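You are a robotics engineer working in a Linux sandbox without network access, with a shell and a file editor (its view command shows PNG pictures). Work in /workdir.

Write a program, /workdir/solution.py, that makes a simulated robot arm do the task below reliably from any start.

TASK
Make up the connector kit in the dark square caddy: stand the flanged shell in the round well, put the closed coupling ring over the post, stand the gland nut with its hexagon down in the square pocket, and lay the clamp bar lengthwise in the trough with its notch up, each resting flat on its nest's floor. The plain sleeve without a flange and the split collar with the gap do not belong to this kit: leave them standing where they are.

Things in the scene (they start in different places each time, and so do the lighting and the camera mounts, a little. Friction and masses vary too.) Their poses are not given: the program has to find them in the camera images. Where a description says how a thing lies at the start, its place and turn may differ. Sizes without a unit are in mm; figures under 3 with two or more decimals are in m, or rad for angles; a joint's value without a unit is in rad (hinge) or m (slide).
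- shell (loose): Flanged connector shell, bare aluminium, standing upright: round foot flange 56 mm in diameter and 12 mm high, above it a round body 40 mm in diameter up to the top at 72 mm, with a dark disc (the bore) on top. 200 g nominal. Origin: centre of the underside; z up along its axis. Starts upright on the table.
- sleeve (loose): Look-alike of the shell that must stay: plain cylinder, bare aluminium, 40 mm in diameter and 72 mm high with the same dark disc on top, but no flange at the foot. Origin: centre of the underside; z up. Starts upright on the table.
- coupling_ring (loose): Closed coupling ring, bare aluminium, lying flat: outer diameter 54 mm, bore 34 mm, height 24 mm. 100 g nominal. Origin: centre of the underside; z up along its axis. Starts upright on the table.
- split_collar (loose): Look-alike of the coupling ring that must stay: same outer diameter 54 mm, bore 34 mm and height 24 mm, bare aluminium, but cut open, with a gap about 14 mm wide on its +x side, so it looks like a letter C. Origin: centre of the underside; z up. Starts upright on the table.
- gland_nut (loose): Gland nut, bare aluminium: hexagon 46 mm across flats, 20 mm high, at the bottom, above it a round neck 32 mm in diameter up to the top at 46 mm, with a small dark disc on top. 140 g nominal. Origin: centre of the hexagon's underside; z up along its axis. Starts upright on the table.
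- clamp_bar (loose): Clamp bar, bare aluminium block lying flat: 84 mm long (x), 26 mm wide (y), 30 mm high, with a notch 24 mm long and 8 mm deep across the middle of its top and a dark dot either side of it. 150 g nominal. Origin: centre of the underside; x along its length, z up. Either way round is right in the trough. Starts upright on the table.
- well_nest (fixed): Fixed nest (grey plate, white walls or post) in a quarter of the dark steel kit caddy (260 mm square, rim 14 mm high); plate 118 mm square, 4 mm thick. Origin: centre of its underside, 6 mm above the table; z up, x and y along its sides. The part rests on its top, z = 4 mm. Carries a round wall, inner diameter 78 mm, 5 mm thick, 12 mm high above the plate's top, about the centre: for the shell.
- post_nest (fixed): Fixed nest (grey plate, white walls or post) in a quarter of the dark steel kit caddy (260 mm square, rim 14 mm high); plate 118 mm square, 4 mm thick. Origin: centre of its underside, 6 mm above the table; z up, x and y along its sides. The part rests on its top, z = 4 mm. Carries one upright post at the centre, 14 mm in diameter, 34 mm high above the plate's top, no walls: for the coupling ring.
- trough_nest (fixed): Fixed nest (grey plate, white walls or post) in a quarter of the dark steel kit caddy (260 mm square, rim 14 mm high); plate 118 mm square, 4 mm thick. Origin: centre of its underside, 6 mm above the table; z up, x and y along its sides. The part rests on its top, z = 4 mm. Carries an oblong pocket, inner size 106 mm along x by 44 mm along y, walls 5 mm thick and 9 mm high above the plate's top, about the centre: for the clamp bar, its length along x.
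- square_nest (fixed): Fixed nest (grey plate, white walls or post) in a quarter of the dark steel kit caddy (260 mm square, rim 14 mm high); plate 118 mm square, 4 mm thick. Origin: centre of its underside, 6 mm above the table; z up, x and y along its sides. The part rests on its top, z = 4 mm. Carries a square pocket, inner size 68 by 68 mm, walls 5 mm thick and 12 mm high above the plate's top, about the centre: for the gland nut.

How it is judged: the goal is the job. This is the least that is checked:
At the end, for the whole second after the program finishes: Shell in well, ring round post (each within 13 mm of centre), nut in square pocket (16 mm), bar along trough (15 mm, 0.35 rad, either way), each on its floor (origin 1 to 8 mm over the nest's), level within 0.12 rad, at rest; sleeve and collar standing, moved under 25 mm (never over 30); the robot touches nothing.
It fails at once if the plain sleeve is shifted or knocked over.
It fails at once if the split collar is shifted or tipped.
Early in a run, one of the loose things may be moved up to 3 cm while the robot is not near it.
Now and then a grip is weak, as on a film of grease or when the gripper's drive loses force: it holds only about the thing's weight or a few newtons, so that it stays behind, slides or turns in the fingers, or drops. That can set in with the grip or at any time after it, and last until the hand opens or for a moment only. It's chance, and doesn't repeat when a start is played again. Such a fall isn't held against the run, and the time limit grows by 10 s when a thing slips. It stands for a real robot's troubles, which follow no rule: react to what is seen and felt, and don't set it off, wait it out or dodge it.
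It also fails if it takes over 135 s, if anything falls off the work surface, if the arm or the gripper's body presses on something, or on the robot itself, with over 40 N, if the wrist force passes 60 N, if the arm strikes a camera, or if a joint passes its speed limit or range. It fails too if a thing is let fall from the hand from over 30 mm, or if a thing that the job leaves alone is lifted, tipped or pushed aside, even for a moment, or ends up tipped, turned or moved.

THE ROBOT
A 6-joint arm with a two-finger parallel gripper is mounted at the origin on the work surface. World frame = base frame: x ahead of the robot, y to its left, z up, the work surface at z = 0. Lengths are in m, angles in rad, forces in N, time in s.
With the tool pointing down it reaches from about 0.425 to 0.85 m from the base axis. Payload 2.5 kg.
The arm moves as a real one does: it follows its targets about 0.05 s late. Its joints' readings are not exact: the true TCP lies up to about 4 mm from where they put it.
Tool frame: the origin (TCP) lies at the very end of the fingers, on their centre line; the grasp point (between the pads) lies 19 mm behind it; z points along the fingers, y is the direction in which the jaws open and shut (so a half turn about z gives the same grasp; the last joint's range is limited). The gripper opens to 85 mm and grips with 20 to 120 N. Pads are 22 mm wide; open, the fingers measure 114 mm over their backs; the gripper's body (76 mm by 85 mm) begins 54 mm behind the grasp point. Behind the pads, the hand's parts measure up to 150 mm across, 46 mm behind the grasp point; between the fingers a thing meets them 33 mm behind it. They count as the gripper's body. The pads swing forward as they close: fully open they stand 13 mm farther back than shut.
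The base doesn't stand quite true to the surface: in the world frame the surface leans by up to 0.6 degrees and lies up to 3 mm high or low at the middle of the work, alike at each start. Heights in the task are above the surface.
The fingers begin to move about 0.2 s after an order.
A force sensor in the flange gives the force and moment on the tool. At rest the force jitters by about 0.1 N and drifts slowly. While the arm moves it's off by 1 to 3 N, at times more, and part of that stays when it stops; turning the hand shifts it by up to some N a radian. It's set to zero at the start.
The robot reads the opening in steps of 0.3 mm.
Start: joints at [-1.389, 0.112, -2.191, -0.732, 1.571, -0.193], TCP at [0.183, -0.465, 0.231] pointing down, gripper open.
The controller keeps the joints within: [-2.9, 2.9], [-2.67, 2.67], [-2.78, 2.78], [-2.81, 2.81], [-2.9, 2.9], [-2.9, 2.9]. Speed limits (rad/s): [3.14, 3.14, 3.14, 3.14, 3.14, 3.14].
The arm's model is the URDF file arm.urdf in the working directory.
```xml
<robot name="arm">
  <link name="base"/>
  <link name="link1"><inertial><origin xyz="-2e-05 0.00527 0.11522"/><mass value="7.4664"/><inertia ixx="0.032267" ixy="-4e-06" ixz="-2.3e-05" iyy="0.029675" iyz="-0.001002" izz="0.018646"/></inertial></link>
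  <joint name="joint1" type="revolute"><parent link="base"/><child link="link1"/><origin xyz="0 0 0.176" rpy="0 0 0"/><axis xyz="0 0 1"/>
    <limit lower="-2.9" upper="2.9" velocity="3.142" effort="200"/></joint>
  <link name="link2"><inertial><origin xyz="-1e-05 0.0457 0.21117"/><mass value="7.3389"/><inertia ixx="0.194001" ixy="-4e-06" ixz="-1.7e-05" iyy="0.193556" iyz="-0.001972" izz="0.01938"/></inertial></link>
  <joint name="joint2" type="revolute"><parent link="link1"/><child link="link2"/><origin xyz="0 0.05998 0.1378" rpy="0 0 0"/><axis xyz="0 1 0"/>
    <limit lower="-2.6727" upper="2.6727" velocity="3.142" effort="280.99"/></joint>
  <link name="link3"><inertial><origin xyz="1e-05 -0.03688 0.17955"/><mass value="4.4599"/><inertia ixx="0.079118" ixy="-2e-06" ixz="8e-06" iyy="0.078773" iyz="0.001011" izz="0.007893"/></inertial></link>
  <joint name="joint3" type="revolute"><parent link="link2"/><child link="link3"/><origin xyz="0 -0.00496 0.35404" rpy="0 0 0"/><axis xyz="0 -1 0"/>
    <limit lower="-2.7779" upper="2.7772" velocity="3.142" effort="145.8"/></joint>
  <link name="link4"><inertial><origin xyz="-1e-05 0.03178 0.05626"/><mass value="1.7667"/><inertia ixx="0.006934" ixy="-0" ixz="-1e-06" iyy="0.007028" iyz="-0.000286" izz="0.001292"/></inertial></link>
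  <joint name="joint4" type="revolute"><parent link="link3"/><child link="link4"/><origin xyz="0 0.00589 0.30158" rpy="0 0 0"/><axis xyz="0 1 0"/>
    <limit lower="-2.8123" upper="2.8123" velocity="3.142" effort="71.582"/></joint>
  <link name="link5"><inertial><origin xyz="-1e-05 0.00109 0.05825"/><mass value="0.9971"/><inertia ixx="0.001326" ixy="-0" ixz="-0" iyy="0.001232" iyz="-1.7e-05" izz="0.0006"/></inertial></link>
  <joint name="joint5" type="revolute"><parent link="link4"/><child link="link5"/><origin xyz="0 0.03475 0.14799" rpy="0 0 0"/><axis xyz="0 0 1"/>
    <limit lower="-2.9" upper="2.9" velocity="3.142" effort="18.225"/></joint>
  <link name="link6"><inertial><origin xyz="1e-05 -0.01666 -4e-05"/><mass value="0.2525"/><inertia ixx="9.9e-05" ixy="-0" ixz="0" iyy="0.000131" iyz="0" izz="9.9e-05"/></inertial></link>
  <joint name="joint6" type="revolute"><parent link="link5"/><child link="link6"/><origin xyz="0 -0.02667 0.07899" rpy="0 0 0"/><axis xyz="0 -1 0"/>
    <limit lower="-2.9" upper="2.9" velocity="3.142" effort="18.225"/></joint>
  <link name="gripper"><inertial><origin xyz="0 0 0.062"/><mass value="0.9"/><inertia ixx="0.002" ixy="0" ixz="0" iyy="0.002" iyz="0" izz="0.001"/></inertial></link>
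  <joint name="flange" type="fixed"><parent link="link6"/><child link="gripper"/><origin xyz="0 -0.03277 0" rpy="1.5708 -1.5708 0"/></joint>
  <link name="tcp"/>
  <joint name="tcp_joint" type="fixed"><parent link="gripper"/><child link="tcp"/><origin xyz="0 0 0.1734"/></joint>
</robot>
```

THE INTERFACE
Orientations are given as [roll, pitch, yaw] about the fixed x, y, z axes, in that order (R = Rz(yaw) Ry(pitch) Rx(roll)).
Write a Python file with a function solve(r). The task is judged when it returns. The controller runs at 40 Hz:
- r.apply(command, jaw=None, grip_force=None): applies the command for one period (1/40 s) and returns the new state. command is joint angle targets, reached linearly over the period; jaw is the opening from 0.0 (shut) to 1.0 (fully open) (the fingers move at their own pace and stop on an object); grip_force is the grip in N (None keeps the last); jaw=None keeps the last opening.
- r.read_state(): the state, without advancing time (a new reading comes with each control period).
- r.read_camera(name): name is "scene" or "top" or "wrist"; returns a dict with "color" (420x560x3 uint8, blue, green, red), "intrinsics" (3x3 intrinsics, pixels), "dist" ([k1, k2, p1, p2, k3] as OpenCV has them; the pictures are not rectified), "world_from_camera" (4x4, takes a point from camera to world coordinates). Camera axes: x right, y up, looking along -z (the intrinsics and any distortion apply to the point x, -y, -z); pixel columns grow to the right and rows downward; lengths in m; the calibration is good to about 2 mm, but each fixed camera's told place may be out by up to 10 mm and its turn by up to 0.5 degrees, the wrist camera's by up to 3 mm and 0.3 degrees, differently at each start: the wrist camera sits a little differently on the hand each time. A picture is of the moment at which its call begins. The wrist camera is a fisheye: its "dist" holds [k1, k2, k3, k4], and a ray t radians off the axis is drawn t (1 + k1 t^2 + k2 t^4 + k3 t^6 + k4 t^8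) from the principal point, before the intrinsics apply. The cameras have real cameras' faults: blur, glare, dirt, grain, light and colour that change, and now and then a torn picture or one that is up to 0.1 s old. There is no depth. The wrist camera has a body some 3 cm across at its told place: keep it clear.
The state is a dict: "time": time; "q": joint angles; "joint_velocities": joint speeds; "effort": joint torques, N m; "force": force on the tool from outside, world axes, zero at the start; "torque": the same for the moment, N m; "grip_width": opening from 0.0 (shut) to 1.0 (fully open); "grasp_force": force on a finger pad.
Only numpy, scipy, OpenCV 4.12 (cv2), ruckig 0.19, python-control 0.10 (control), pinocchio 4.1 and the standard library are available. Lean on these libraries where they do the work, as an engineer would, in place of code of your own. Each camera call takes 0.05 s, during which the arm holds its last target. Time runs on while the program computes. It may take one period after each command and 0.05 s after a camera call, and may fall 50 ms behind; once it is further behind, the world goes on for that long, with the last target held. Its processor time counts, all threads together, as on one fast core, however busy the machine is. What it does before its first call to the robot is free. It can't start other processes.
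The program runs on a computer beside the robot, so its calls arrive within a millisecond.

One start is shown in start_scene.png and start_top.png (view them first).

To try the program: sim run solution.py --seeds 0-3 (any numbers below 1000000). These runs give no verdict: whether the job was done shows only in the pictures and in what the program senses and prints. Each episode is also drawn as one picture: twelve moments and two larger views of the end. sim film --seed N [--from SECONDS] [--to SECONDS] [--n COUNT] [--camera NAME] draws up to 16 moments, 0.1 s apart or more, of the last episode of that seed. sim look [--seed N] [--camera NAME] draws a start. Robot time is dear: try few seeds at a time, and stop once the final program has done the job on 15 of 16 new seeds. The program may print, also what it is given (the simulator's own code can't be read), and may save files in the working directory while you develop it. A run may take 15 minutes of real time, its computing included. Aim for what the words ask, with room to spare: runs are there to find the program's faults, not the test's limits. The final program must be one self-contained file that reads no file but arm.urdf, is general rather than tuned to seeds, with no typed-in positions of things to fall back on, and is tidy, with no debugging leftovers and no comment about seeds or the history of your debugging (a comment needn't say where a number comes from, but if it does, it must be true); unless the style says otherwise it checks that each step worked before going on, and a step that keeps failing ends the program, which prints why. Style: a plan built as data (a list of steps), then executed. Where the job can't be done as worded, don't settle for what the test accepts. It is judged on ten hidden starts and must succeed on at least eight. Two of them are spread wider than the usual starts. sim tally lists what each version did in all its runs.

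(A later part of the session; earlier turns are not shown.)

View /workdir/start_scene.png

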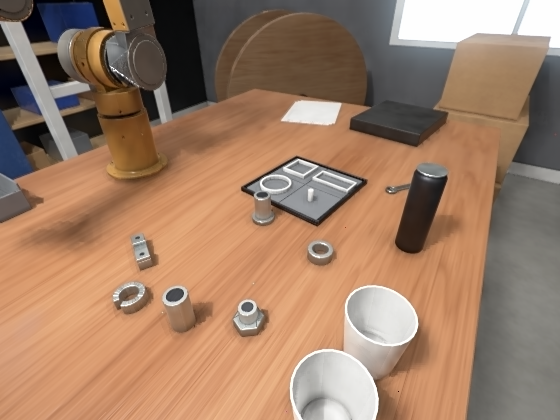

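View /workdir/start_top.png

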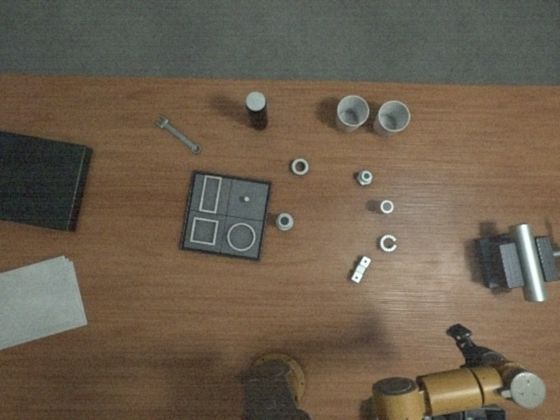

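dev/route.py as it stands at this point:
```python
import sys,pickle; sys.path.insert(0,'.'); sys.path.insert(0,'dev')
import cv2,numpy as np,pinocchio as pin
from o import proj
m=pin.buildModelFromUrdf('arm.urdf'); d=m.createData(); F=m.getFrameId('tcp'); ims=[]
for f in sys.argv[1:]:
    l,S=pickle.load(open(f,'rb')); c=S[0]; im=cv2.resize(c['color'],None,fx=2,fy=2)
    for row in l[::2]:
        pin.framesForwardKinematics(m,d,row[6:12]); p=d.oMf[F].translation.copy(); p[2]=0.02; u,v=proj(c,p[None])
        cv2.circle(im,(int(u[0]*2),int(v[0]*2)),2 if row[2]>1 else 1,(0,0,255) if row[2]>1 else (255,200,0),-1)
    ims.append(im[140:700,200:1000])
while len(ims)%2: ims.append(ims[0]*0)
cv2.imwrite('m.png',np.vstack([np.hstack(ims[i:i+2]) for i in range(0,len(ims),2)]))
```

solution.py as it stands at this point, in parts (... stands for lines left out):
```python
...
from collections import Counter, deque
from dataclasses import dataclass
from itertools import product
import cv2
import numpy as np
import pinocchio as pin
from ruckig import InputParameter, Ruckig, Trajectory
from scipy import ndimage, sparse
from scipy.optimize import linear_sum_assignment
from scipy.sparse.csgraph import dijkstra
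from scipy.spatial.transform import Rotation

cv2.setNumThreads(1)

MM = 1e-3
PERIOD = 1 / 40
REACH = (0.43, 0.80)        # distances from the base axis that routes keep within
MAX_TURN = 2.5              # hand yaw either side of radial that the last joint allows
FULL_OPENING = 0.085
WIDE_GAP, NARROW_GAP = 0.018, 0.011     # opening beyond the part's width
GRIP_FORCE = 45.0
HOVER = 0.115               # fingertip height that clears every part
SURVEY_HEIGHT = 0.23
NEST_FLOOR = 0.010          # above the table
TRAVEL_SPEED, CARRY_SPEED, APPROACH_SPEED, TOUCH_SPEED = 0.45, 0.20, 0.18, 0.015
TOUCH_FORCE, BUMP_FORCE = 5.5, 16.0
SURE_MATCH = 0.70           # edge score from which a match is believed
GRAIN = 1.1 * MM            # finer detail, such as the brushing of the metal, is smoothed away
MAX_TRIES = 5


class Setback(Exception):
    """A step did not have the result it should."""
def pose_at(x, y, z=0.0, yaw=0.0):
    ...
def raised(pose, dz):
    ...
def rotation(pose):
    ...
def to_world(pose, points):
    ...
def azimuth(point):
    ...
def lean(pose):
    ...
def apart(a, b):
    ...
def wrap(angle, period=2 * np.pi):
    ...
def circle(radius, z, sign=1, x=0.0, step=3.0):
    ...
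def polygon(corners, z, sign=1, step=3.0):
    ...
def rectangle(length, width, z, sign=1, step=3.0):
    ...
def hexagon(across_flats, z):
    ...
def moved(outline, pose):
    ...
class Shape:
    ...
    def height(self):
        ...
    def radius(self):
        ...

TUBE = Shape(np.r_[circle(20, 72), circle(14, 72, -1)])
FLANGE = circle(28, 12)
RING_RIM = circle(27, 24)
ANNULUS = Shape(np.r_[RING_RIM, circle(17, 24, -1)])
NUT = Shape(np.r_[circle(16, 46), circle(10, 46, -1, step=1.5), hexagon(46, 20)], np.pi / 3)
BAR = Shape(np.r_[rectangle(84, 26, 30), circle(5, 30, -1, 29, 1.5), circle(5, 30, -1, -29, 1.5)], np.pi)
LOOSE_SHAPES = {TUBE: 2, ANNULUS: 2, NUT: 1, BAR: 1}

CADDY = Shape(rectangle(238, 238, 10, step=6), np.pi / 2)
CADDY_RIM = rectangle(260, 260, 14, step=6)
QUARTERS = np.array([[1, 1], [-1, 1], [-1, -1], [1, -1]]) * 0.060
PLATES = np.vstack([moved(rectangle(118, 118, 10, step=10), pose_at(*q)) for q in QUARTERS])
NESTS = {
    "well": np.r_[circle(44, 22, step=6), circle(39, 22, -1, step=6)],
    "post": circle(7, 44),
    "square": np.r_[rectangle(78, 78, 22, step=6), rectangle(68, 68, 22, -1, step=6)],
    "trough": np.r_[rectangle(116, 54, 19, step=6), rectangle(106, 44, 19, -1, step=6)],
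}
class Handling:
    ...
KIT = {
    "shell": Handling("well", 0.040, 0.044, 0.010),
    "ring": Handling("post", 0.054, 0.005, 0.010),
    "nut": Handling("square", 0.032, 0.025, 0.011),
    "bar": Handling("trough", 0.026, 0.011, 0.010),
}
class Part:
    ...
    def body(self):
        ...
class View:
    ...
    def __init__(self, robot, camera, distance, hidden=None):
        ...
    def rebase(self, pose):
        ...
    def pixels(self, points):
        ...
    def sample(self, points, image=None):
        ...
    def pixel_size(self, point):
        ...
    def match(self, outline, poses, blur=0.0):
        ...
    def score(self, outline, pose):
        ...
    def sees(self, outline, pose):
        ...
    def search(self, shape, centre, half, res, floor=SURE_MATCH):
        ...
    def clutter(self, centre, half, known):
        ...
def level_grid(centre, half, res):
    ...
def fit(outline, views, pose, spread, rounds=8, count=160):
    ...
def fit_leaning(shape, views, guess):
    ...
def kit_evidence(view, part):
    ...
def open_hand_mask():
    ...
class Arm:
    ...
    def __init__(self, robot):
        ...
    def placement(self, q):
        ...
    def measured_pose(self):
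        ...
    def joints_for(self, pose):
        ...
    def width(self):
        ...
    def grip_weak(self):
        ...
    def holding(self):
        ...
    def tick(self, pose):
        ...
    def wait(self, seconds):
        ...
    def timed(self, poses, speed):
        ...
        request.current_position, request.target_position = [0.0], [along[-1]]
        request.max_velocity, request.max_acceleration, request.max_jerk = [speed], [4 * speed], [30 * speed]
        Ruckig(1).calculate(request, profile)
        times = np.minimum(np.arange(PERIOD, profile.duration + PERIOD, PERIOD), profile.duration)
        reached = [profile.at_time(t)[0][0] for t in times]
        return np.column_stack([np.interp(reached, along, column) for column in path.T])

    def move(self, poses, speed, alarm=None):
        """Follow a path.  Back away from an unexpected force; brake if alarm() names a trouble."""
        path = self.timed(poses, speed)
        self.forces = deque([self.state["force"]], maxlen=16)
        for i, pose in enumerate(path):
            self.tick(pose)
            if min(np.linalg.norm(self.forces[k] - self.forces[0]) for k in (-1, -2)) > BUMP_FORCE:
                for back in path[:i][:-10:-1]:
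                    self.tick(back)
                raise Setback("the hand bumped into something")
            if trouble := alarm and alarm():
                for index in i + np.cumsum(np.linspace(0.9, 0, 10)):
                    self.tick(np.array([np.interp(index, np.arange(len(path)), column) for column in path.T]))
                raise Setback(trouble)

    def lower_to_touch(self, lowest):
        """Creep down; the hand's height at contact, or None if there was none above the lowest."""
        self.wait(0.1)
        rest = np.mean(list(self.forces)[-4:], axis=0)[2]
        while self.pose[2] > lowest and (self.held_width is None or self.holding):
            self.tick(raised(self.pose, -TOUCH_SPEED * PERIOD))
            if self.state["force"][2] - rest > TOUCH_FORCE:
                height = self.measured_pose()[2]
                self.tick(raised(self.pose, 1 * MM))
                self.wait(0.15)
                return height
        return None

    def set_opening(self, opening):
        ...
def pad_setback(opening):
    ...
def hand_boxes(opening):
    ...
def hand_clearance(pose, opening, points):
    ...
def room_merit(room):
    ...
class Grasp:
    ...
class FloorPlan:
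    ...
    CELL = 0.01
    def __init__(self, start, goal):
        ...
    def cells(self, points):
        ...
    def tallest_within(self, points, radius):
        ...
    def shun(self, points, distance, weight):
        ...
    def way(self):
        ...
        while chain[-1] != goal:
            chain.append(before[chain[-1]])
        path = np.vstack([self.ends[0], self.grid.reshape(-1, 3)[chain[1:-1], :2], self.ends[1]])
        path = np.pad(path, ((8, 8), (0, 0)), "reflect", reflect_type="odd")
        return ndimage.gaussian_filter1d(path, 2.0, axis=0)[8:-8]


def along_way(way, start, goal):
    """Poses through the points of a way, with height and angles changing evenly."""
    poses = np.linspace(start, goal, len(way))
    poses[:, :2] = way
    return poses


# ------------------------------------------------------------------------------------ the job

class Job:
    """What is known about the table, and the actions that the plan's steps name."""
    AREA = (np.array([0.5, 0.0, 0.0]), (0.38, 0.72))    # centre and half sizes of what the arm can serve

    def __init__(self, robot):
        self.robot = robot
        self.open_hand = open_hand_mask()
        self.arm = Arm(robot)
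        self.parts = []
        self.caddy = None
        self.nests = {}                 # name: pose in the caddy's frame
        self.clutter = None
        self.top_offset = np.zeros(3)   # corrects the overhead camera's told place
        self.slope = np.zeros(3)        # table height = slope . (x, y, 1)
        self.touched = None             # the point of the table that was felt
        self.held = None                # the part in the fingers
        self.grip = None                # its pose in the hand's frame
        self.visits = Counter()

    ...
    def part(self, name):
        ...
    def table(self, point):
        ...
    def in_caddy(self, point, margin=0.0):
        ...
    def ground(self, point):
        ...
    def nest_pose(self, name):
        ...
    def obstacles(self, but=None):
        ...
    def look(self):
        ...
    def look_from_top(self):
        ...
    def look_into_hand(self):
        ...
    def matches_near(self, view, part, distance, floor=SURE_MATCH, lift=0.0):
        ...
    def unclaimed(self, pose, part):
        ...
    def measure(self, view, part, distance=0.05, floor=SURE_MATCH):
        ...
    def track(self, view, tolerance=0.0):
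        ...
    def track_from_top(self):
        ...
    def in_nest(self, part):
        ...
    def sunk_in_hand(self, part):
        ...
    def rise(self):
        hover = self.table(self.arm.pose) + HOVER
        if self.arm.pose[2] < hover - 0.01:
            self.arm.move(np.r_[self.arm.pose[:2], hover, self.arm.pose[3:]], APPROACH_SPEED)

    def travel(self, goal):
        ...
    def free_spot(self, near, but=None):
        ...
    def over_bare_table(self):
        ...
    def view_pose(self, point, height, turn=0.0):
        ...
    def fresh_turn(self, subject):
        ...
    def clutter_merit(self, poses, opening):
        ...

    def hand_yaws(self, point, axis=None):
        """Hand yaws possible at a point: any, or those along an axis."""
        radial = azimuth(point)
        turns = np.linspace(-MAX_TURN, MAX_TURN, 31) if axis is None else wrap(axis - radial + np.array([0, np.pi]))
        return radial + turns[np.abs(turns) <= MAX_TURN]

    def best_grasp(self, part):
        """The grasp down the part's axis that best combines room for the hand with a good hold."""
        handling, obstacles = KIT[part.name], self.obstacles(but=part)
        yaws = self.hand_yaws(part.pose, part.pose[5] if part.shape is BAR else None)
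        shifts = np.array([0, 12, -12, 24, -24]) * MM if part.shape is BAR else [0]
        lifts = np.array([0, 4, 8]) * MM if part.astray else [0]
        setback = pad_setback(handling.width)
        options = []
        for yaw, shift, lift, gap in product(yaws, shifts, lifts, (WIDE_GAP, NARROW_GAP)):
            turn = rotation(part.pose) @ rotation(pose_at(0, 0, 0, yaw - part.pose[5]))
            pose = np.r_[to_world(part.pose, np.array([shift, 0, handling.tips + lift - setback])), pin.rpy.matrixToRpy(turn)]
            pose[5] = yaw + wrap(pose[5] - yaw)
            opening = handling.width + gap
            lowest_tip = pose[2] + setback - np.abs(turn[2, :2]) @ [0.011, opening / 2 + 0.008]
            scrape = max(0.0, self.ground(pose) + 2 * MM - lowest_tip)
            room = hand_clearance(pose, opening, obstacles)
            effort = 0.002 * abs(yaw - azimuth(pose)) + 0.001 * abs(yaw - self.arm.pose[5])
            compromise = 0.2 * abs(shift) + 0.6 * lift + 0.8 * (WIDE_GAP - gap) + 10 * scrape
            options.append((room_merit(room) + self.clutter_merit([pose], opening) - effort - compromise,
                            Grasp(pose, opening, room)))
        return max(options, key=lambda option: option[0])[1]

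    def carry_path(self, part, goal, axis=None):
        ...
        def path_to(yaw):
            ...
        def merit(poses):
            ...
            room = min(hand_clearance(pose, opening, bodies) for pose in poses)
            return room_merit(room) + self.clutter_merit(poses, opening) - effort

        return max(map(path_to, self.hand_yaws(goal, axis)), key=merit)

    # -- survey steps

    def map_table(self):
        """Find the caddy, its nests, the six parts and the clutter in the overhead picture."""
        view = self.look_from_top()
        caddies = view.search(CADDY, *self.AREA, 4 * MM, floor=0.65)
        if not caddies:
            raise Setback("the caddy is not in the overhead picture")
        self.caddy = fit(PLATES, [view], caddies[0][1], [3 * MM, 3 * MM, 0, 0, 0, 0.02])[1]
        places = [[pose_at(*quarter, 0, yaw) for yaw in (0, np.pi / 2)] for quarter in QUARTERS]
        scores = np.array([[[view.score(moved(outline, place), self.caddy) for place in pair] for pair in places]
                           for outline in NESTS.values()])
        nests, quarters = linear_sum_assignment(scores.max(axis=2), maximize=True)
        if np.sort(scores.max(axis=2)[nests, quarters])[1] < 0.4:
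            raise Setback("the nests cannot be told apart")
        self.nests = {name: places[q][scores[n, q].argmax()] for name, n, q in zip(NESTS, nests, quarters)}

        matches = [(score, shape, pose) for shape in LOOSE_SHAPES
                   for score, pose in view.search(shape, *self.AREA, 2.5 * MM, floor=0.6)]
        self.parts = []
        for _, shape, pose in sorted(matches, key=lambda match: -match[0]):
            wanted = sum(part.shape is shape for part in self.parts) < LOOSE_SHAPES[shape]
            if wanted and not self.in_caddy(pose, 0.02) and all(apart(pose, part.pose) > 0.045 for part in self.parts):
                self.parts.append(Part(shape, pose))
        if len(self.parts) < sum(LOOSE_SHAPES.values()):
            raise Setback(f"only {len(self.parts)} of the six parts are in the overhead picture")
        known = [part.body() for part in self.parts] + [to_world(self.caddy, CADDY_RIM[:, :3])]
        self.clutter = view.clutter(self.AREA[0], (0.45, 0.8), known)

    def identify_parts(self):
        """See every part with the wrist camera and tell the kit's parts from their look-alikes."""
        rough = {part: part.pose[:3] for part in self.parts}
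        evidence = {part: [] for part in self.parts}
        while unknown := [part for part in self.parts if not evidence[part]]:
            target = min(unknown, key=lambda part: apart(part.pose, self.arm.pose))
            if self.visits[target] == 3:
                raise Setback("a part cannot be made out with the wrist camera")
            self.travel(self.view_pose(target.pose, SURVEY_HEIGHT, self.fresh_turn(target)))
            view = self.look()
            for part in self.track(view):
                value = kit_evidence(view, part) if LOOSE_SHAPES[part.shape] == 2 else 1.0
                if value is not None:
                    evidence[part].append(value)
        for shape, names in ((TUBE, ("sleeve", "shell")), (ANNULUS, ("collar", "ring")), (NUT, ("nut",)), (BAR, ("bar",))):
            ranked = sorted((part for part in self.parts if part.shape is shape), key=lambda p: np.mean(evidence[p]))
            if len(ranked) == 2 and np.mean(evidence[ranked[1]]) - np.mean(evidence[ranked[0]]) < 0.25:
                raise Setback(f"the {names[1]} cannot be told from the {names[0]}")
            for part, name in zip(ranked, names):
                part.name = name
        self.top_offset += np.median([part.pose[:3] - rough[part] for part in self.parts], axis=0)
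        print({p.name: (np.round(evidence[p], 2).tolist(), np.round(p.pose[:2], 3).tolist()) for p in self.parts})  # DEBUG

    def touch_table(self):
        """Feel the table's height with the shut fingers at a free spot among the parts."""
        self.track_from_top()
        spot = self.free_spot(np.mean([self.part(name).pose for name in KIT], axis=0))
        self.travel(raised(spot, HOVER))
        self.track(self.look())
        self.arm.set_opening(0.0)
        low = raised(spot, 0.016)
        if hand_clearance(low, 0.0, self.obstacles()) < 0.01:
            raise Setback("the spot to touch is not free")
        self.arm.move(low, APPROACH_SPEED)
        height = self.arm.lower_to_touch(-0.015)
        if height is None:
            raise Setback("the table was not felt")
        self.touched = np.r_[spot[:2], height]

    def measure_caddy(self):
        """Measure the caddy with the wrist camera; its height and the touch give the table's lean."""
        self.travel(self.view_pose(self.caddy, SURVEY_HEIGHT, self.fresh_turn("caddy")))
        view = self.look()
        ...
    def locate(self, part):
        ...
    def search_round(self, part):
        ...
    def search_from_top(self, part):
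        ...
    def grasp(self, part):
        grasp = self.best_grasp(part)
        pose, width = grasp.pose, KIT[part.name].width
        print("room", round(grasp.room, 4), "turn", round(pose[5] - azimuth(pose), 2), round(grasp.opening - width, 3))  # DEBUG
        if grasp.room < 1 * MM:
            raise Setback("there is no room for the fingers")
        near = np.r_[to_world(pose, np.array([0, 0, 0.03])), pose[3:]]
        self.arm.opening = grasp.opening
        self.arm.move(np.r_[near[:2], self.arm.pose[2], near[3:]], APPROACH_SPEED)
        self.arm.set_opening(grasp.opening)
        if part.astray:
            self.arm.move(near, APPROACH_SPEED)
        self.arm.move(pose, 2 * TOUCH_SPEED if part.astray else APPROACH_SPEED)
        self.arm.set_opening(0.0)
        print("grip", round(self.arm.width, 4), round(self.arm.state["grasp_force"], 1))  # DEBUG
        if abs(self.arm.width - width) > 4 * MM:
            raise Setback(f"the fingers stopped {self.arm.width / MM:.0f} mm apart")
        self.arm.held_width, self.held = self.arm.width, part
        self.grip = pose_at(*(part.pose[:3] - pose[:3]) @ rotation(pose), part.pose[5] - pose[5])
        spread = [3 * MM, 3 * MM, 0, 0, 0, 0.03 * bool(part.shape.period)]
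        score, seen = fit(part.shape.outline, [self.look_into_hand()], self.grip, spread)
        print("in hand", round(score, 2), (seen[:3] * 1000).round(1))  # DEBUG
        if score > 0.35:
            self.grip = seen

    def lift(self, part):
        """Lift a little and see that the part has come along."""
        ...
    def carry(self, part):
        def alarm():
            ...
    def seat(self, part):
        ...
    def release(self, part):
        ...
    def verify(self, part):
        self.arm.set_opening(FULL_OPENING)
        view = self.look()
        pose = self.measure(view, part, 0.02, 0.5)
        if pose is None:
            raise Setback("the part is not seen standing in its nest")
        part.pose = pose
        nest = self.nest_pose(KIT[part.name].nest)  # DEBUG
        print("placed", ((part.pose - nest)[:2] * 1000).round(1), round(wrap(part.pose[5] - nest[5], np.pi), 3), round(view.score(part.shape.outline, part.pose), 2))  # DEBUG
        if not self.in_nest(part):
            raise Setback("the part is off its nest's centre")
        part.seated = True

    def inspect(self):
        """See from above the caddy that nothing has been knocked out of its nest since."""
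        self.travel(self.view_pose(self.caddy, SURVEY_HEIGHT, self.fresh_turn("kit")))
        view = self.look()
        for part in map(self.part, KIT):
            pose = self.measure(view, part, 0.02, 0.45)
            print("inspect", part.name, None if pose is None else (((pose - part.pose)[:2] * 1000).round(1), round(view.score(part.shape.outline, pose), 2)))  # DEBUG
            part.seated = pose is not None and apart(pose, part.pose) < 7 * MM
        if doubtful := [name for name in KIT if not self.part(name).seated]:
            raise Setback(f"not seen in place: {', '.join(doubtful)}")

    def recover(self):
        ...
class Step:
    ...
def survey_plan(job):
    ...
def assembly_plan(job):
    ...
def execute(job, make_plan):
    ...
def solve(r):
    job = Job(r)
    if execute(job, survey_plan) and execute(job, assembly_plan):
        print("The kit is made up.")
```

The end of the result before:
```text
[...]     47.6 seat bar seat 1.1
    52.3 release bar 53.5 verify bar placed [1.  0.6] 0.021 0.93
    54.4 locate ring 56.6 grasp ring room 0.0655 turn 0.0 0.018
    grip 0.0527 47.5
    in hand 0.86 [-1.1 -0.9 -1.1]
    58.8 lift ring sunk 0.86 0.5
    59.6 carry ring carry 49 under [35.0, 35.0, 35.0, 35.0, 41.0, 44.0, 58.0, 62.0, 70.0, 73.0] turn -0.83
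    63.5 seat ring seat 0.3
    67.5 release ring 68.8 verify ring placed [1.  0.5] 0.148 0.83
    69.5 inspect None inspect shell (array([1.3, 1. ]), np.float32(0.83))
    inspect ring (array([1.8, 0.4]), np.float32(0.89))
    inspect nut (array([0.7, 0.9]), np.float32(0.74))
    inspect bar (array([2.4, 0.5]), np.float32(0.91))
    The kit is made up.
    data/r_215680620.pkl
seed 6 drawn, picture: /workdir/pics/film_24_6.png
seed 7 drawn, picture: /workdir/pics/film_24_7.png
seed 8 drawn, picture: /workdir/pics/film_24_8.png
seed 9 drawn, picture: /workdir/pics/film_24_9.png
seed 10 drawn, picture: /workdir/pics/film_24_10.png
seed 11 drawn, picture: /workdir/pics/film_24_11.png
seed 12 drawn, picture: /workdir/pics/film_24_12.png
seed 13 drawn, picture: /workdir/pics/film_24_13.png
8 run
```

```bash
cd /workdir; wc -l solution.py; grep -n "def \|^class " solution.py | awk '{print $2,$3}' | sort | uniq -d; python -c "
import pickle,numpy as np,pinocchio as pin
m=pin.buildModelFromUrdf('arm.urdf'); d=m.createData()
np.set_printoptions(precision=2,suppress=True,linewidth=150)
l,_=pickle.load(open('data/r_215605764.pkl','rb'))
for r in l[(l[:,0]>9.6)&(l[:,0]<11.)]:
    pin.framesForwardKinematics(m,d,r[6:12]); print(r[:6],d.oMf[m.getFrameId('tcp')].translation*1000)
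"; python dev/route.py data/r_215605764.pkl data/r_215680620.pkl data/r_215624020.pkl data/r_215591184.pkl
```

View /workdir/m.png

```text
1026 solution.py
def __init__(self,
[ 9.62  0.    0.    0.78 -0.12  0.78] [ 474.95 -269.45    6.55]
[9.64 0.   0.   1.39 0.31 0.79] [ 474.94 -269.46    6.17]
[9.67 0.   0.   1.28 0.1  0.84] [ 474.93 -269.47    5.79]
[9.69 0.   0.   0.75 0.24 1.01] [ 474.91 -269.48    5.4 ]
[9.72 0.   0.   1.03 0.6  1.05] [ 474.91 -269.49    5.02]
[9.74 0.   0.   0.98 0.85 1.05] [ 474.9  -269.49    4.64]
[9.77 0.   0.   0.97 0.7  1.31] [ 474.9  -269.5     4.26]
[9.79 0.   0.   1.06 0.22 1.46] [ 474.9  -269.51    3.89]
[9.82 0.   0.   1.03 0.26 1.17] [ 474.89 -269.51    3.51]
[9.84 0.   0.   0.72 0.32 0.81] [ 474.89 -269.5     3.13]
[9.87 0.   1.17 0.47 0.72 2.89] [ 474.9  -269.51    2.76]
[ 9.89  0.    5.59 -5.25  4.44 11.94] [ 474.95 -269.54    2.72]
[  9.92   0.     8.41 -10.02   7.5   18.27] [ 474.99 -269.57    2.68]
[ 9.94  0.    7.45 -7.73  5.72 16.46] [ 474.97 -269.54    2.69]
[ 9.97  0.    5.24 -7.83  5.98 12.18] [ 474.99 -269.56    2.71]
[ 9.99  0.    5.83 -7.    5.86 12.66] [ 474.98 -269.56    2.71]
[10.02  0.    5.21 -6.86  5.41 11.63] [ 474.98 -269.55    2.71]
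[10.04  0.    5.4  -6.97  5.67 11.98] [ 474.98 -269.55    2.71]
[10.07  0.    5.37 -6.88  5.45 11.97] [ 474.98 -269.55    2.71]
[10.09  0.    5.41 -6.71  5.59 12.71] [ 474.98 -269.56    2.71]
[10.12  0.    5.49 -6.68  5.66 12.46] [ 474.98 -269.56    2.71]
[10.14  0.    5.29 -6.79  5.54 11.98] [ 474.98 -269.55    2.71]
[10.17  0.    4.54 -5.98  4.59 10.44] [ 474.97 -269.55    2.72]
[10.19  0.    2.24 -3.08  3.13  5.48] [ 474.94 -269.54    2.76]
[10.22  0.    0.    1.06  0.25  0.42] [ 474.93 -269.56    2.94]
[10.24  0.    0.    1.22  0.13  0.42] [ 474.85 -269.6     3.5 ]
[10.27  0.    0.    1.54 -0.24  0.26] [ 474.64 -269.48    4.55]
[10.29  0.    0.    1.6  -0.36 -0.37] [ 474.51 -269.31    6.13]
[10.32  0.    0.    2.11 -0.07 -1.21] [ 474.4  -269.17    8.25]
[10.34  0.    0.    0.11  0.86 -1.91] [ 474.35 -269.15   11.  ]
[10.37  0.    0.   -1.92  1.17  0.79] [ 475.44 -269.95   14.35]
[10.39  0.    0.    2.74 -0.61  5.68] [ 477.77 -271.39   16.25]
[10.42  0.    0.    3.82 -0.64  5.39] [ 478.6  -272.11   15.02]
[10.44  0.    0.    0.85  0.26  2.61] [ 477.1  -271.59   11.33]
[10.47  0.    0.    1.27  0.84 -1.41] [ 475.2  -270.46    7.1 ]
[10.49  0.    0.    1.03  0.62 -1.97] [ 473.88 -269.22    3.73]
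[10.52  0.   11.22 -8.34  9.28 25.87] [ 473.78 -268.97    2.66]
[10.54 -0.    5.81 -9.24  6.55 12.66] [ 473.8  -268.99    2.69]
[ 10.57   0.    17.55 -15.71  12.76  35.02] [ 473.83 -269.02    2.61]
[ 10.59   0.    12.49 -15.62  12.1   25.78] [ 473.83 -269.03    2.64]
[ 10.62   0.    13.18 -14.92  11.23  27.02] [ 473.82 -269.01    2.64]
[ 10.64   0.    13.46 -15.39  11.73  27.43] [ 473.82 -269.02    2.63]
[ 10.67   0.     9.39 -12.35   9.53  19.37] [ 473.8  -269.01    2.67]
[ 10.69  -0.     9.41 -12.1    9.94  19.33] [ 473.8  -269.01    2.67]
[ 10.72  -0.     9.73 -11.99   9.82  20.21] [ 473.81 -269.      2.67]
```

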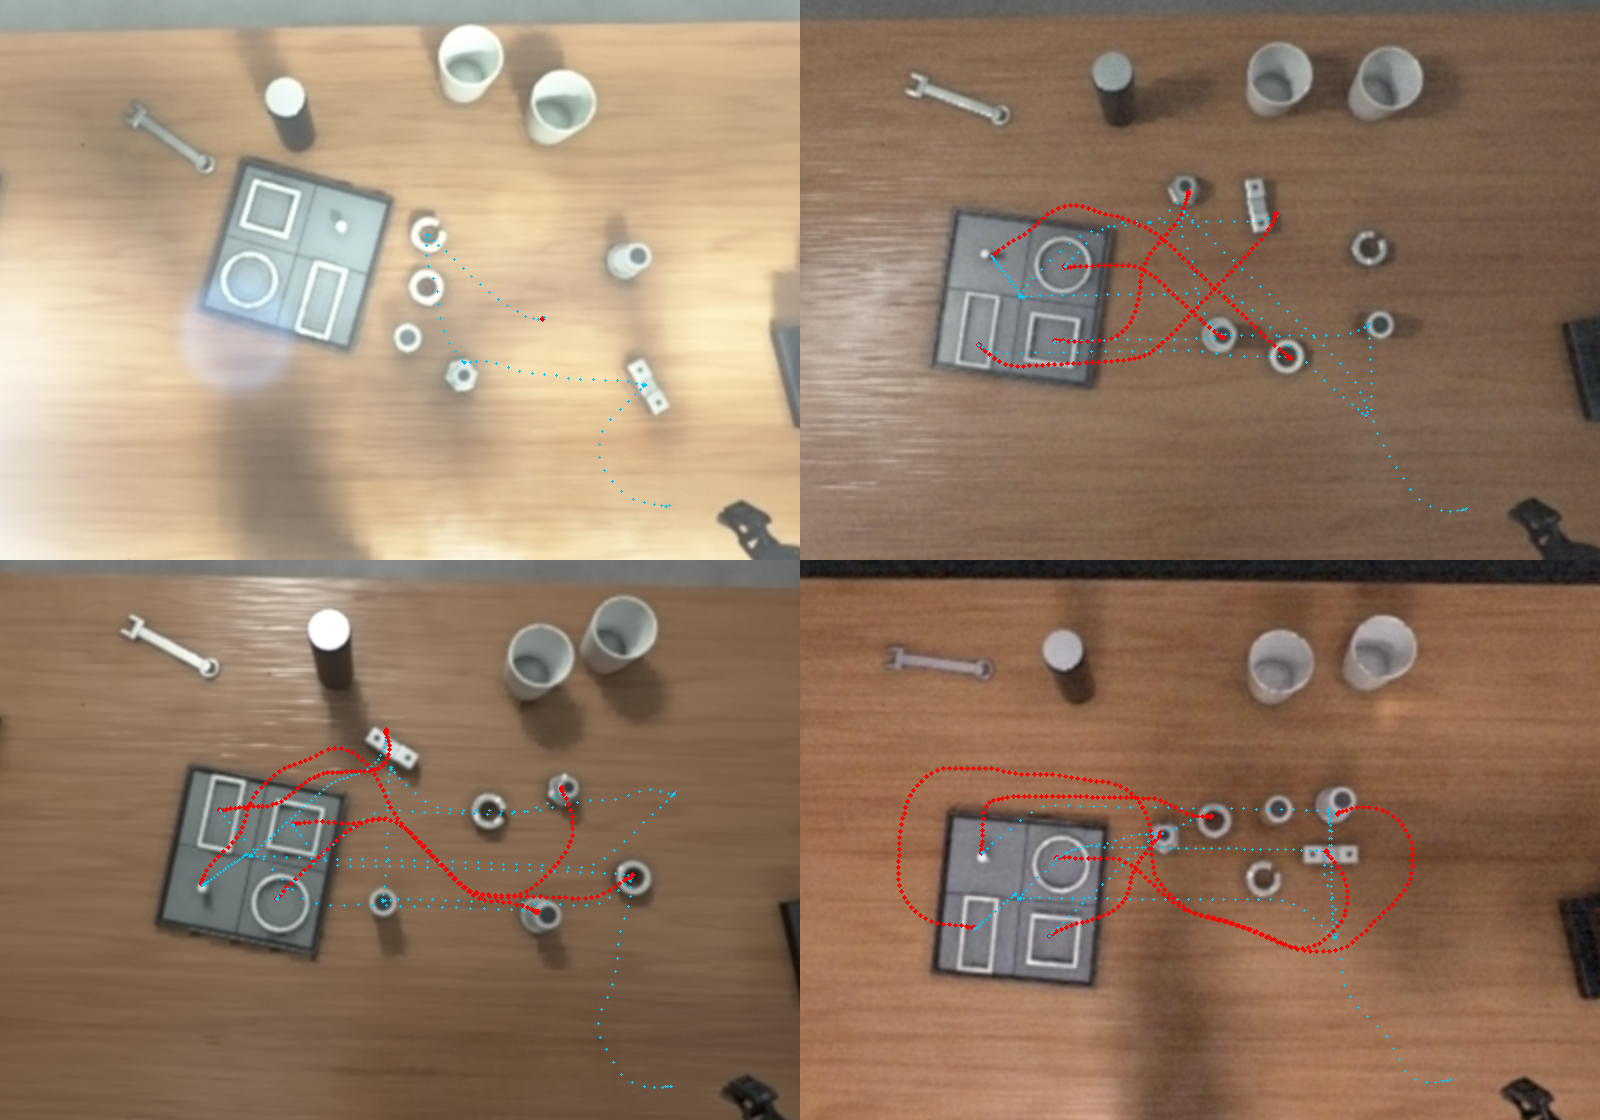

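```bash
cd /workdir; cat > dev/edit3.py <<'E'
exec(open('dev/ed.py').read())
rep("self.tick(raised(self.pose, 1 * MM))","self.tick(raised(self.pose, height + 0.3 * MM - self.pose[2]))")
rep("def move(self, poses, speed, alarm=None):","def move(self, poses, speed, alarm=None, bump=BUMP_FORCE):")
rep("for k in (-1, -2)) > BUMP_FORCE:","for k in (-1, -2)) > bump:")
rep("hover, self.arm.pose[3:]], APPROACH_SPEED)","hover, self.arm.pose[3:]], APPROACH_SPEED, bump=np.inf)")
rep("MAX_TURN = 2.5              # hand yaw either side of radial that the last joint allows","TURNS = (-2.9, 2.55)        # hand yaws, from radial, that the last joint allows")
between("        turns = np.linspace(-MAX_TURN","    def best_grasp",'''        turns = np.arange(-15, 16) / 6 if axis is None else wrap(axis - radial + np.array([0, np.pi]))
        return radial + turns[(turns >= TURNS[0]) & (turns <= TURNS[1])]

''')
between("def along_way(","# ------------------------------------------------------------------------------------ the job",'''def along_way(way, start, goal):
    """Poses through the points of a way; height, lean and yaw from radial change evenly."""
    poses = np.linspace(start, goal, len(way))
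    poses[:, :2] = way
    radial = azimuth(way.T)
    poses[:, 5] += radial - np.linspace(radial[0], radial[-1], len(way))
    return poses


''')
rep("0.2 * abs(shift)","0.45 * abs(shift)")
rep("self.measure(view, part, 0.02, 0.5)","self.measure(view, part, 0.02, FAIR_MATCH)")
rep("self.measure(view, part, 0.02, 0.45)","self.measure(view, part, 0.02, FAIR_MATCH)")
rep("SURE_MATCH = 0.70           # edge score from which a match is believed","SURE_MATCH, FAIR_MATCH = 0.70, 0.45     # edge scores needed anywhere, and just where a part is expected")
rep('''        if score > 0.35:
            self.grip = seen
''','''        if score > 0.35:
            self.grip = seen
        if self.arm.grip_weak:
            raise Setback("the grip is weak")
''')
rep("self.clutter = None\n","self.clutter = np.zeros((0, 3))\n")
rep('''        self.arm = Arm(robot)
''','''        self.arm = Arm(robot)
        self.home = self.arm.pose
''')
between("    def map_table(self):","    def touch_table",'''    def map_table(self):
        """Find the caddy, its nests, the six parts and the clutter in the overhead picture."""
        retries = self.visits["table"]
        self.visits["table"] += 1
        if retries:     # the arm or glare may have hidden something
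            self.travel(self.view_pose(self.home[:2] * [1, (-1) ** retries], SURVEY_HEIGHT))
        self.top_offset = np.zeros(3)
        top = self.look_from_top()
        self.find_caddy(top)
        self.find_parts([top, View(self.robot, "scene", 0.7)] if retries else [top])
        known = [part.body() for part in self.parts] + [to_world(self.caddy, CADDY_RIM[:, :3])]
        self.clutter = top.clutter(self.AREA[0], (0.45, 0.8), known)

    def find_caddy(self, view):
        caddies = view.search(CADDY, *self.AREA, 4 * MM, floor=0.65)
        if not caddies:
            raise Setback("the caddy is not in the overhead picture")
        self.caddy = fit(PLATES, [view], caddies[0][1], [3 * MM, 3 * MM, 0, 0, 0, 0.02])[1]
        places = [[pose_at(*quarter, 0, yaw) for yaw in (0, np.pi / 2)] for quarter in QUARTERS]
        scores = np.array([[[view.score(moved(outline, place), self.caddy) for place in pair] for pair in places]
                           for outline in NESTS.values()])
        nests, quarters = linear_sum_assignment(scores.max(axis=2), maximize=True)
        if np.sort(scores.max(axis=2)[nests, quarters])[1] < 0.4:     # three nests settle the fourth
            raise Setback("the nests cannot be told apart")
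        self.nests = {name: places[q][scores[n, q].argmax()] for name, n, q in zip(NESTS, nests, quarters)}

    def find_parts(self, views):
        matches = [(score, shape, pose) for view in views for shape in LOOSE_SHAPES
                   for score, pose in view.search(shape, *self.AREA, 2.5 * MM, floor=0.62)]
        self.parts = []
        for _, shape, pose in sorted(matches, key=lambda match: -match[0]):
            wanted = sum(part.shape is shape for part in self.parts) < len(LOOSE_SHAPES[shape])
            if wanted and not self.in_caddy(pose, 0.02) and all(apart(pose, part.pose) > 0.045 for part in self.parts):
                self.parts.append(Part(shape, pose))
        if len(self.parts) < 6:
            raise Setback(f"only {len(self.parts)} of the six parts were found")

    def identify_parts(self):
        """See every part with the wrist camera and tell the kit's parts from their look-alikes."""
        rough = {part: part.pose[:3] for part in self.parts}
        groups = {shape: [part for part in self.parts if part.shape is shape] for shape in LOOSE_SHAPES}
        evidence = {}

        def unsettled():
            unseen = [part for part in self.parts if part not in evidence]
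            return unseen or [part for pair in groups.values() if len(pair) == 2 for part in pair
                              if abs(evidence[pair[0]] - evidence[pair[1]]) < 0.35]

        while parts := unsettled():
            target = min(parts, key=lambda part: (self.visits[part], apart(part.pose, self.arm.pose)))
            if self.visits[target] == 3:
                raise Setback("a part cannot be made out with the wrist camera")
            self.travel(self.view_pose(target.pose, SURVEY_HEIGHT, self.fresh_turn(target)))
            view = self.look()
            for part in self.track(view):
                value = kit_evidence(view, part) if len(groups[part.shape]) == 2 else 1.0
                if value is not None:
                    evidence[part] = max(value, evidence.get(part, -1.0))
        for shape, group in groups.items():
            for part, name in zip(sorted(group, key=evidence.get, reverse=True), LOOSE_SHAPES[shape]):
                part.name = name
        self.top_offset = np.median([part.pose[:3] - rough[part] for part in self.parts], axis=0)
        print({p.name: round(float(evidence[p]), 2) for p in self.parts}, self.top_offset.round(3))  # DEBUG

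''')
rep("LOOSE_SHAPES = {TUBE: 2, ANNULUS: 2, NUT: 1, BAR: 1}",'LOOSE_SHAPES = {TUBE: ["shell", "sleeve"], ANNULUS: ["ring", "collar"], NUT: ["nut"], BAR: ["bar"]}')
rep('''    if execute(job, survey_plan) and execute(job, assembly_plan):
        print("The kit is made up.")
''','''    try:
        if execute(job, survey_plan) and execute(job, assembly_plan):
            print("The kit is made up.")
    except Setback as setback:
        print(f"Stopped, as recovering from that failed too: {setback}")
''')
save()
E
python dev/edit3.py; cat > dev/t5.py <<'E'
import sys,pickle,glob; sys.path.insert(0,'.')
from solution import *
class Fake:
    def __init__(s,c): s.c=c
    def read_camera(s,n): return s.c
for f in sorted(glob.glob('data/a_*')):
    D=pickle.load(open(f,'rb')); out=[]
    for v in (View(Fake(D[0]),'top',1.2),View(Fake(D[3]),'scene',.7)):
        c=sorted([(s,n[0],p) for sh,n in LOOSE_SHAPES.items() for s,p in v.search(sh,*Job.AREA,.0025,.55)],key=lambda a:-a[0]); k=[]
        for a in c:
            if all(apart(a[2],b[2])>.045 for b in k): k.append(a)
        print(' '.join(f'{n}{s:.2f}({p[0]*1e3:.0f},{p[1]*1e3:.0f})' for s,n,p in k[:8]))
E
python dev/t5.py
cat > dev/drop.py <<'E'
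exec(open('dev/wrap.py').read())
import random
plain=solve
def solve(r):
    orig_carry=M.Job.carry; orig_tick=M.Arm.tick; S={'goal':None,'left':0,'done':set()}
    rng=random.Random(time.time())
    def carry(job,part):
        if part.name not in S['done'] and len(S['done'])<2 and rng.random()<.7:
            S['done'].add(part.name); S['goal']=job.nest_pose(M.KIT[part.name].nest); S['d']=rng.uniform(.04,.2); print('INJECT',part.name,round(S['d'],3))
        orig_carry(job,part)
    def tick(arm,pose):
        if S['goal'] is not None and M.apart(pose,S['goal'])<S['d']: S['goal']=None; S['left']=10
        keep=arm.opening
        if S['left'] and arm.held_width: S['left']-=1; arm.opening=arm.held_width+.004
        orig_tick(arm,pose); arm.opening=keep
    M.Job.carry=carry; M.Arm.tick=tick
    plain(r)
E
sim run dev/drop.py --seeds 11,14 | cut -c1-220
```

```text
ring0.98(512,-452) shell0.94(712,-92) bar0.93(520,-212) ring0.92(342,-68) nut0.91(472,-95) shell0.91(610,-145) bar0.65(635,30)
ring0.99(515,-445) shell0.98(710,-85) shell0.97(608,-140) ring0.86(575,-95) ring0.83(690,-35) ring0.79(348,-65) nut0.77(470,-88) bar0.75(522,-205)
ring0.99(580,-122) ring0.94(452,-160) shell0.92(422,-45) bar0.92(640,72) nut0.90(360,-295) shell0.90(478,-290) bar0.63(498,440) bar0.58(478,385)
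ring0.99(590,-143) ring0.94(465,-178) shell0.90(622,-185) shell0.87(490,-310) bar0.85(648,58) nut0.78(372,-315) shell0.74(510,-218) shell0.72(432,-338)
ring0.97(465,-35) bar0.92(462,-132) ring0.91(582,-365) shell0.90(362,-235) shell0.89(662,-8) nut0.88(630,-295) bar0.63(432,250) bar0.61(402,305)
ring0.95(455,-30) shell0.95(648,-2) ring0.94(572,-362) bar0.89(450,-128) nut0.89(620,-292) shell0.88(353,-232) shell0.78(500,-80) ring0.78(620,58)
ring0.98(560,-302) shell0.94(445,-170) nut0.93(512,-130) shell0.92(550,52) ring0.92(595,-215) bar0.88(345,-410) bar0.65(565,318)
ring0.99(560,-305) ring0.95(595,-215) shell0.93(438,-168) nut0.91(510,-128) ring0.85(388,-130) ring0.72(507,130) bar0.63(342,-413) shell0.63(545,65)
ring0.98(582,-88) shell0.93(598,-182) ring0.93(492,-165) shell0.93(610,-278) nut0.91(555,-10) bar0.88(532,-270) bar0.62(388,115) bar0.56(348,162)
ring0.98(582,-80) shell0.98(612,-272) shell0.98(598,-173) bar0.93(532,-262) ring0.91(492,-158) ring0.82(565,-135) nut0.82(555,2) shell0.75(612,-125)
ring0.99(558,12) shell0.95(422,-242) ring0.94(490,-375) shell0.93(615,-338) nut0.92(538,98) bar0.90(510,-215) bar0.61(412,448) bar0.57(460,392)
ring0.99(558,12) shell0.98(620,-342) shell0.95(425,-248) bar0.90(512,-218) ring0.89(498,-380) shell0.79(590,-45) ring0.77(535,100) ring0.76(372,-215)
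seed 11: ran (99.47 s, 4.35 s of it while the program computed)
  peaks (forces smoothed over 0.04 s; joint_speed as a share of its limit): {'wrist_N': 15.27, 'joint_speed': 0.44}
  printed:
    0.0 map_table None 1.1 identify_parts None {'ring': 0.92, 'collar': -0.31, 'bar': 1.0, 'sleeve': -0.09, 'shell': 0.97, 'nut': 1.0} [0.011 0.001 0.   ]
    5.5 touch_table None 10.0 measure_caddy None caddy 0.849598 [0.5956 0.1257 0.0064 0.     0.     1.2807] [ 0.475  -0.2695  0.0027]
    13.0 locate ring 14.7 grasp ring room 0.0258 turn 0.0 0.018
    grip 0.0525 47.5
    in hand 0.87 [-0.  -0.6 -1.1]
    16.9 lift ring sunk 0.88 0.5
    17.7 carry ring carry 15 under [50.0, 58.0, 71.0] turn 0.0
    19.6 seat ring seat 0.6
    23.6 release ring 24.9 verify ring placed [-0.2  0.3] 0.29 0.75
    25.6 locate nut 27.5 grasp nut room 0.0257 turn -0.17 0.018
    grip 0.0303 46.7
    in hand 0.64 [ -0.2  -0.  -24.3]
    29.8 lift nut sunk 0.62 0.5
    30.6 carry nut INJECT nut 0.194
    carry 53 under [37.0, 37.0, 37.0, 37.0, 38.0, 45.0, 48.0, 49.0, 51.0, 51.0, 51.0] turn 1.83
    carry nut: the part slipped out of the fingers
    35.3 locate nut round 0.6 (array([ 0.546,  0.064,  0.027, -0.25 ,  0.165,  0.415]), np.float64(0.0111), np.float64(0.3))
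    40.7 grasp nut room 0.0135 turn -0.0 0.018
    grip 0.0301 45.8
    in hand 0.2 [  1.4  -1.3 -24.3]
    45.1 lift nut sunk 0.16 2.0
    45.9 carry nut carry 16 under [50.0, 51.0, 51.0, 51.0] turn 1.83
    48.6 seat nut seat 5.8
    sunk 0.41 3.0
    51.2 release nut 52.3 verify nut placed [ 0.9 -3.1] -0.984 0.7
    53.2 locate shell 56.8 grasp shell room 0.1297 turn 0.0 0.018
    grip 0.0385 47.2
    in hand 0.88 [  0.1  -0.3 -42.4]
    58.8 lift shell sunk 0.88 0.0
    59.6 carry shell carry 63 under [42.0, 42.0, 42.0, 42.0, 42.0, 42.0, 42.0, 47.0, 54.0, 55.0, 57.0, 58.0, 58.0] turn 0.0
    64.0 seat shell seat 0.1
    67.1 release shell 68.1 verify shell placed [-0.9 -0.4] 0.29 0.75
    69.0 locate bar 71.5 grasp bar room 1.0 turn 1.34 0.018
    grip 0.0245 48.8
    in hand 0.57 [  0.    1.1 -10.8]
    73.8 lift bar sunk 0.57 0.5
    74.6 carry bar INJECT bar 0.158
    carry 53 under [32.0, 32.0, 32.0, 32.0, 32.0, 32.0, 34.0, 41.0, 45.0, 46.0, 46.0] turn -0.43
    carry bar: the part slipped out of the fingers
    79.4 locate bar round 0.75 (array([ 0.534, -0.024,  0.009,  0.077,  0.029,  3.046]), np.float64(0.0039), np.float64(0.08))
    86.1 grasp bar room 0.0034 turn -0.06 0.018
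    grip 0.0234 44.4
    in hand 0.6 [ -0.9  -0.4 -18.8]
    90.7 lift bar sunk 0.61 1.0
    91.5 carry bar carry 11 under [38.0, 38.0, 38.0] turn -0.45
    93.0 seat bar seat 0.3
    94.8 release bar 96.0 verify bar placed [-1.3  0.4] 0.01 0.87
    96.9 inspect None inspect shell (array([ 1.1, -0.4]), np.float32(0.84))
    inspect ring (array([-0.5,  0.7]), np.float32(0.86))
    inspect nut (array([-3.4,  0.4]), np.float32(0.8))
    inspect bar (array([1.4, 0.9]), np.float32(0.68))
    The kit is made up.
    data/r_215966929.pkl
seed 14: ran (85.38 s, 15.45 s of it while the program computed)
  peaks (forces smoothed over 0.04 s; joint_speed as a share of its limit): {'wrist_N': 11.42, 'joint_speed': 0.49}
  printed:
    0.0 map_table None 1.0 identify_parts None {'ring': 0.88, 'nut': 1.0, 'collar': -0.19, 'sleeve': -0.07, 'shell': 0.96, 'bar': 1.0} [ 0.002 -0.007  0.   ]
    5.4 touch_table None 9.9 measure_caddy None caddy 0.81947064 [ 0.4699  0.2672  0.009   0.     -0.      0.2099] [ 0.4262 -0.3001  0.0025]
    13.3 locate bar 15.4 grasp bar room 0.0572 turn 1.15 0.018
    grip 0.0245 49.6
    in hand 0.74 [ -0.4   0.8 -10.8]
    17.7 lift bar sunk 0.75 0.5
    18.5 carry bar INJECT bar 0.135
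    carry 36 under [37.0, 37.0, 37.0, 43.0, 45.0, 48.0, 49.0, 49.0] turn -0.21
    carry bar: the part slipped out of the fingers
    22.4 locate bar round 0.39 (array([ 0.501,  0.083,  0.006, -0.145,  0.002,  0.363]), np.float64(-0.0004), np.float64(0.15))
    round 0.38 (array([ 0.504,  0.085,  0.011, -0.141, -0.137,  0.377]), np.float64(0.0037), np.float64(0.2))
    locate bar: the part is not to be found standing; it may have tipped over
    38.7 locate bar round 0.38 (array([ 0.504,  0.084,  0.01 , -0.149, -0.136,  0.379]), np.float64(0.0032), np.float64(0.2))
    round 0.38 (array([ 0.503,  0.085,  0.009, -0.112, -0.104,  0.378]), np.float64(0.0021), np.float64(0.15))
    locate bar: the part is not to be found standing; it may have tipped over
    54.0 locate bar round 0.39 (array([ 0.501,  0.084,  0.007, -0.124, -0.038,  0.376]), np.float64(-0.0004), np.float64(0.13))
    round 0.38 (array([ 0.503,  0.084,  0.008, -0.129, -0.088,  0.374]), np.float64(0.0009), np.float64(0.16))
    locate bar: the part is not to be found standing; it may have tipped over
    69.1 locate bar round 0.38 (array([ 0.503,  0.085,  0.009, -0.105, -0.104,  0.377]), np.float64(0.0018), np.float64(0.15))
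    round 0.38 (array([ 0.503,  0.084,  0.008, -0.128, -0.101,  0.376]), np.float64(0.0011), np.float64(0.16))
    locate bar: the part is not to be found standing; it may have tipped over
    Stopped after 5 failed tries.
    data/r_215955551.pkl
seed 11 drawn, picture: /workdir/pics/film_26_11.png
seed 14 drawn, picture: /workdir/pics/film_26_14.png
2 run
```

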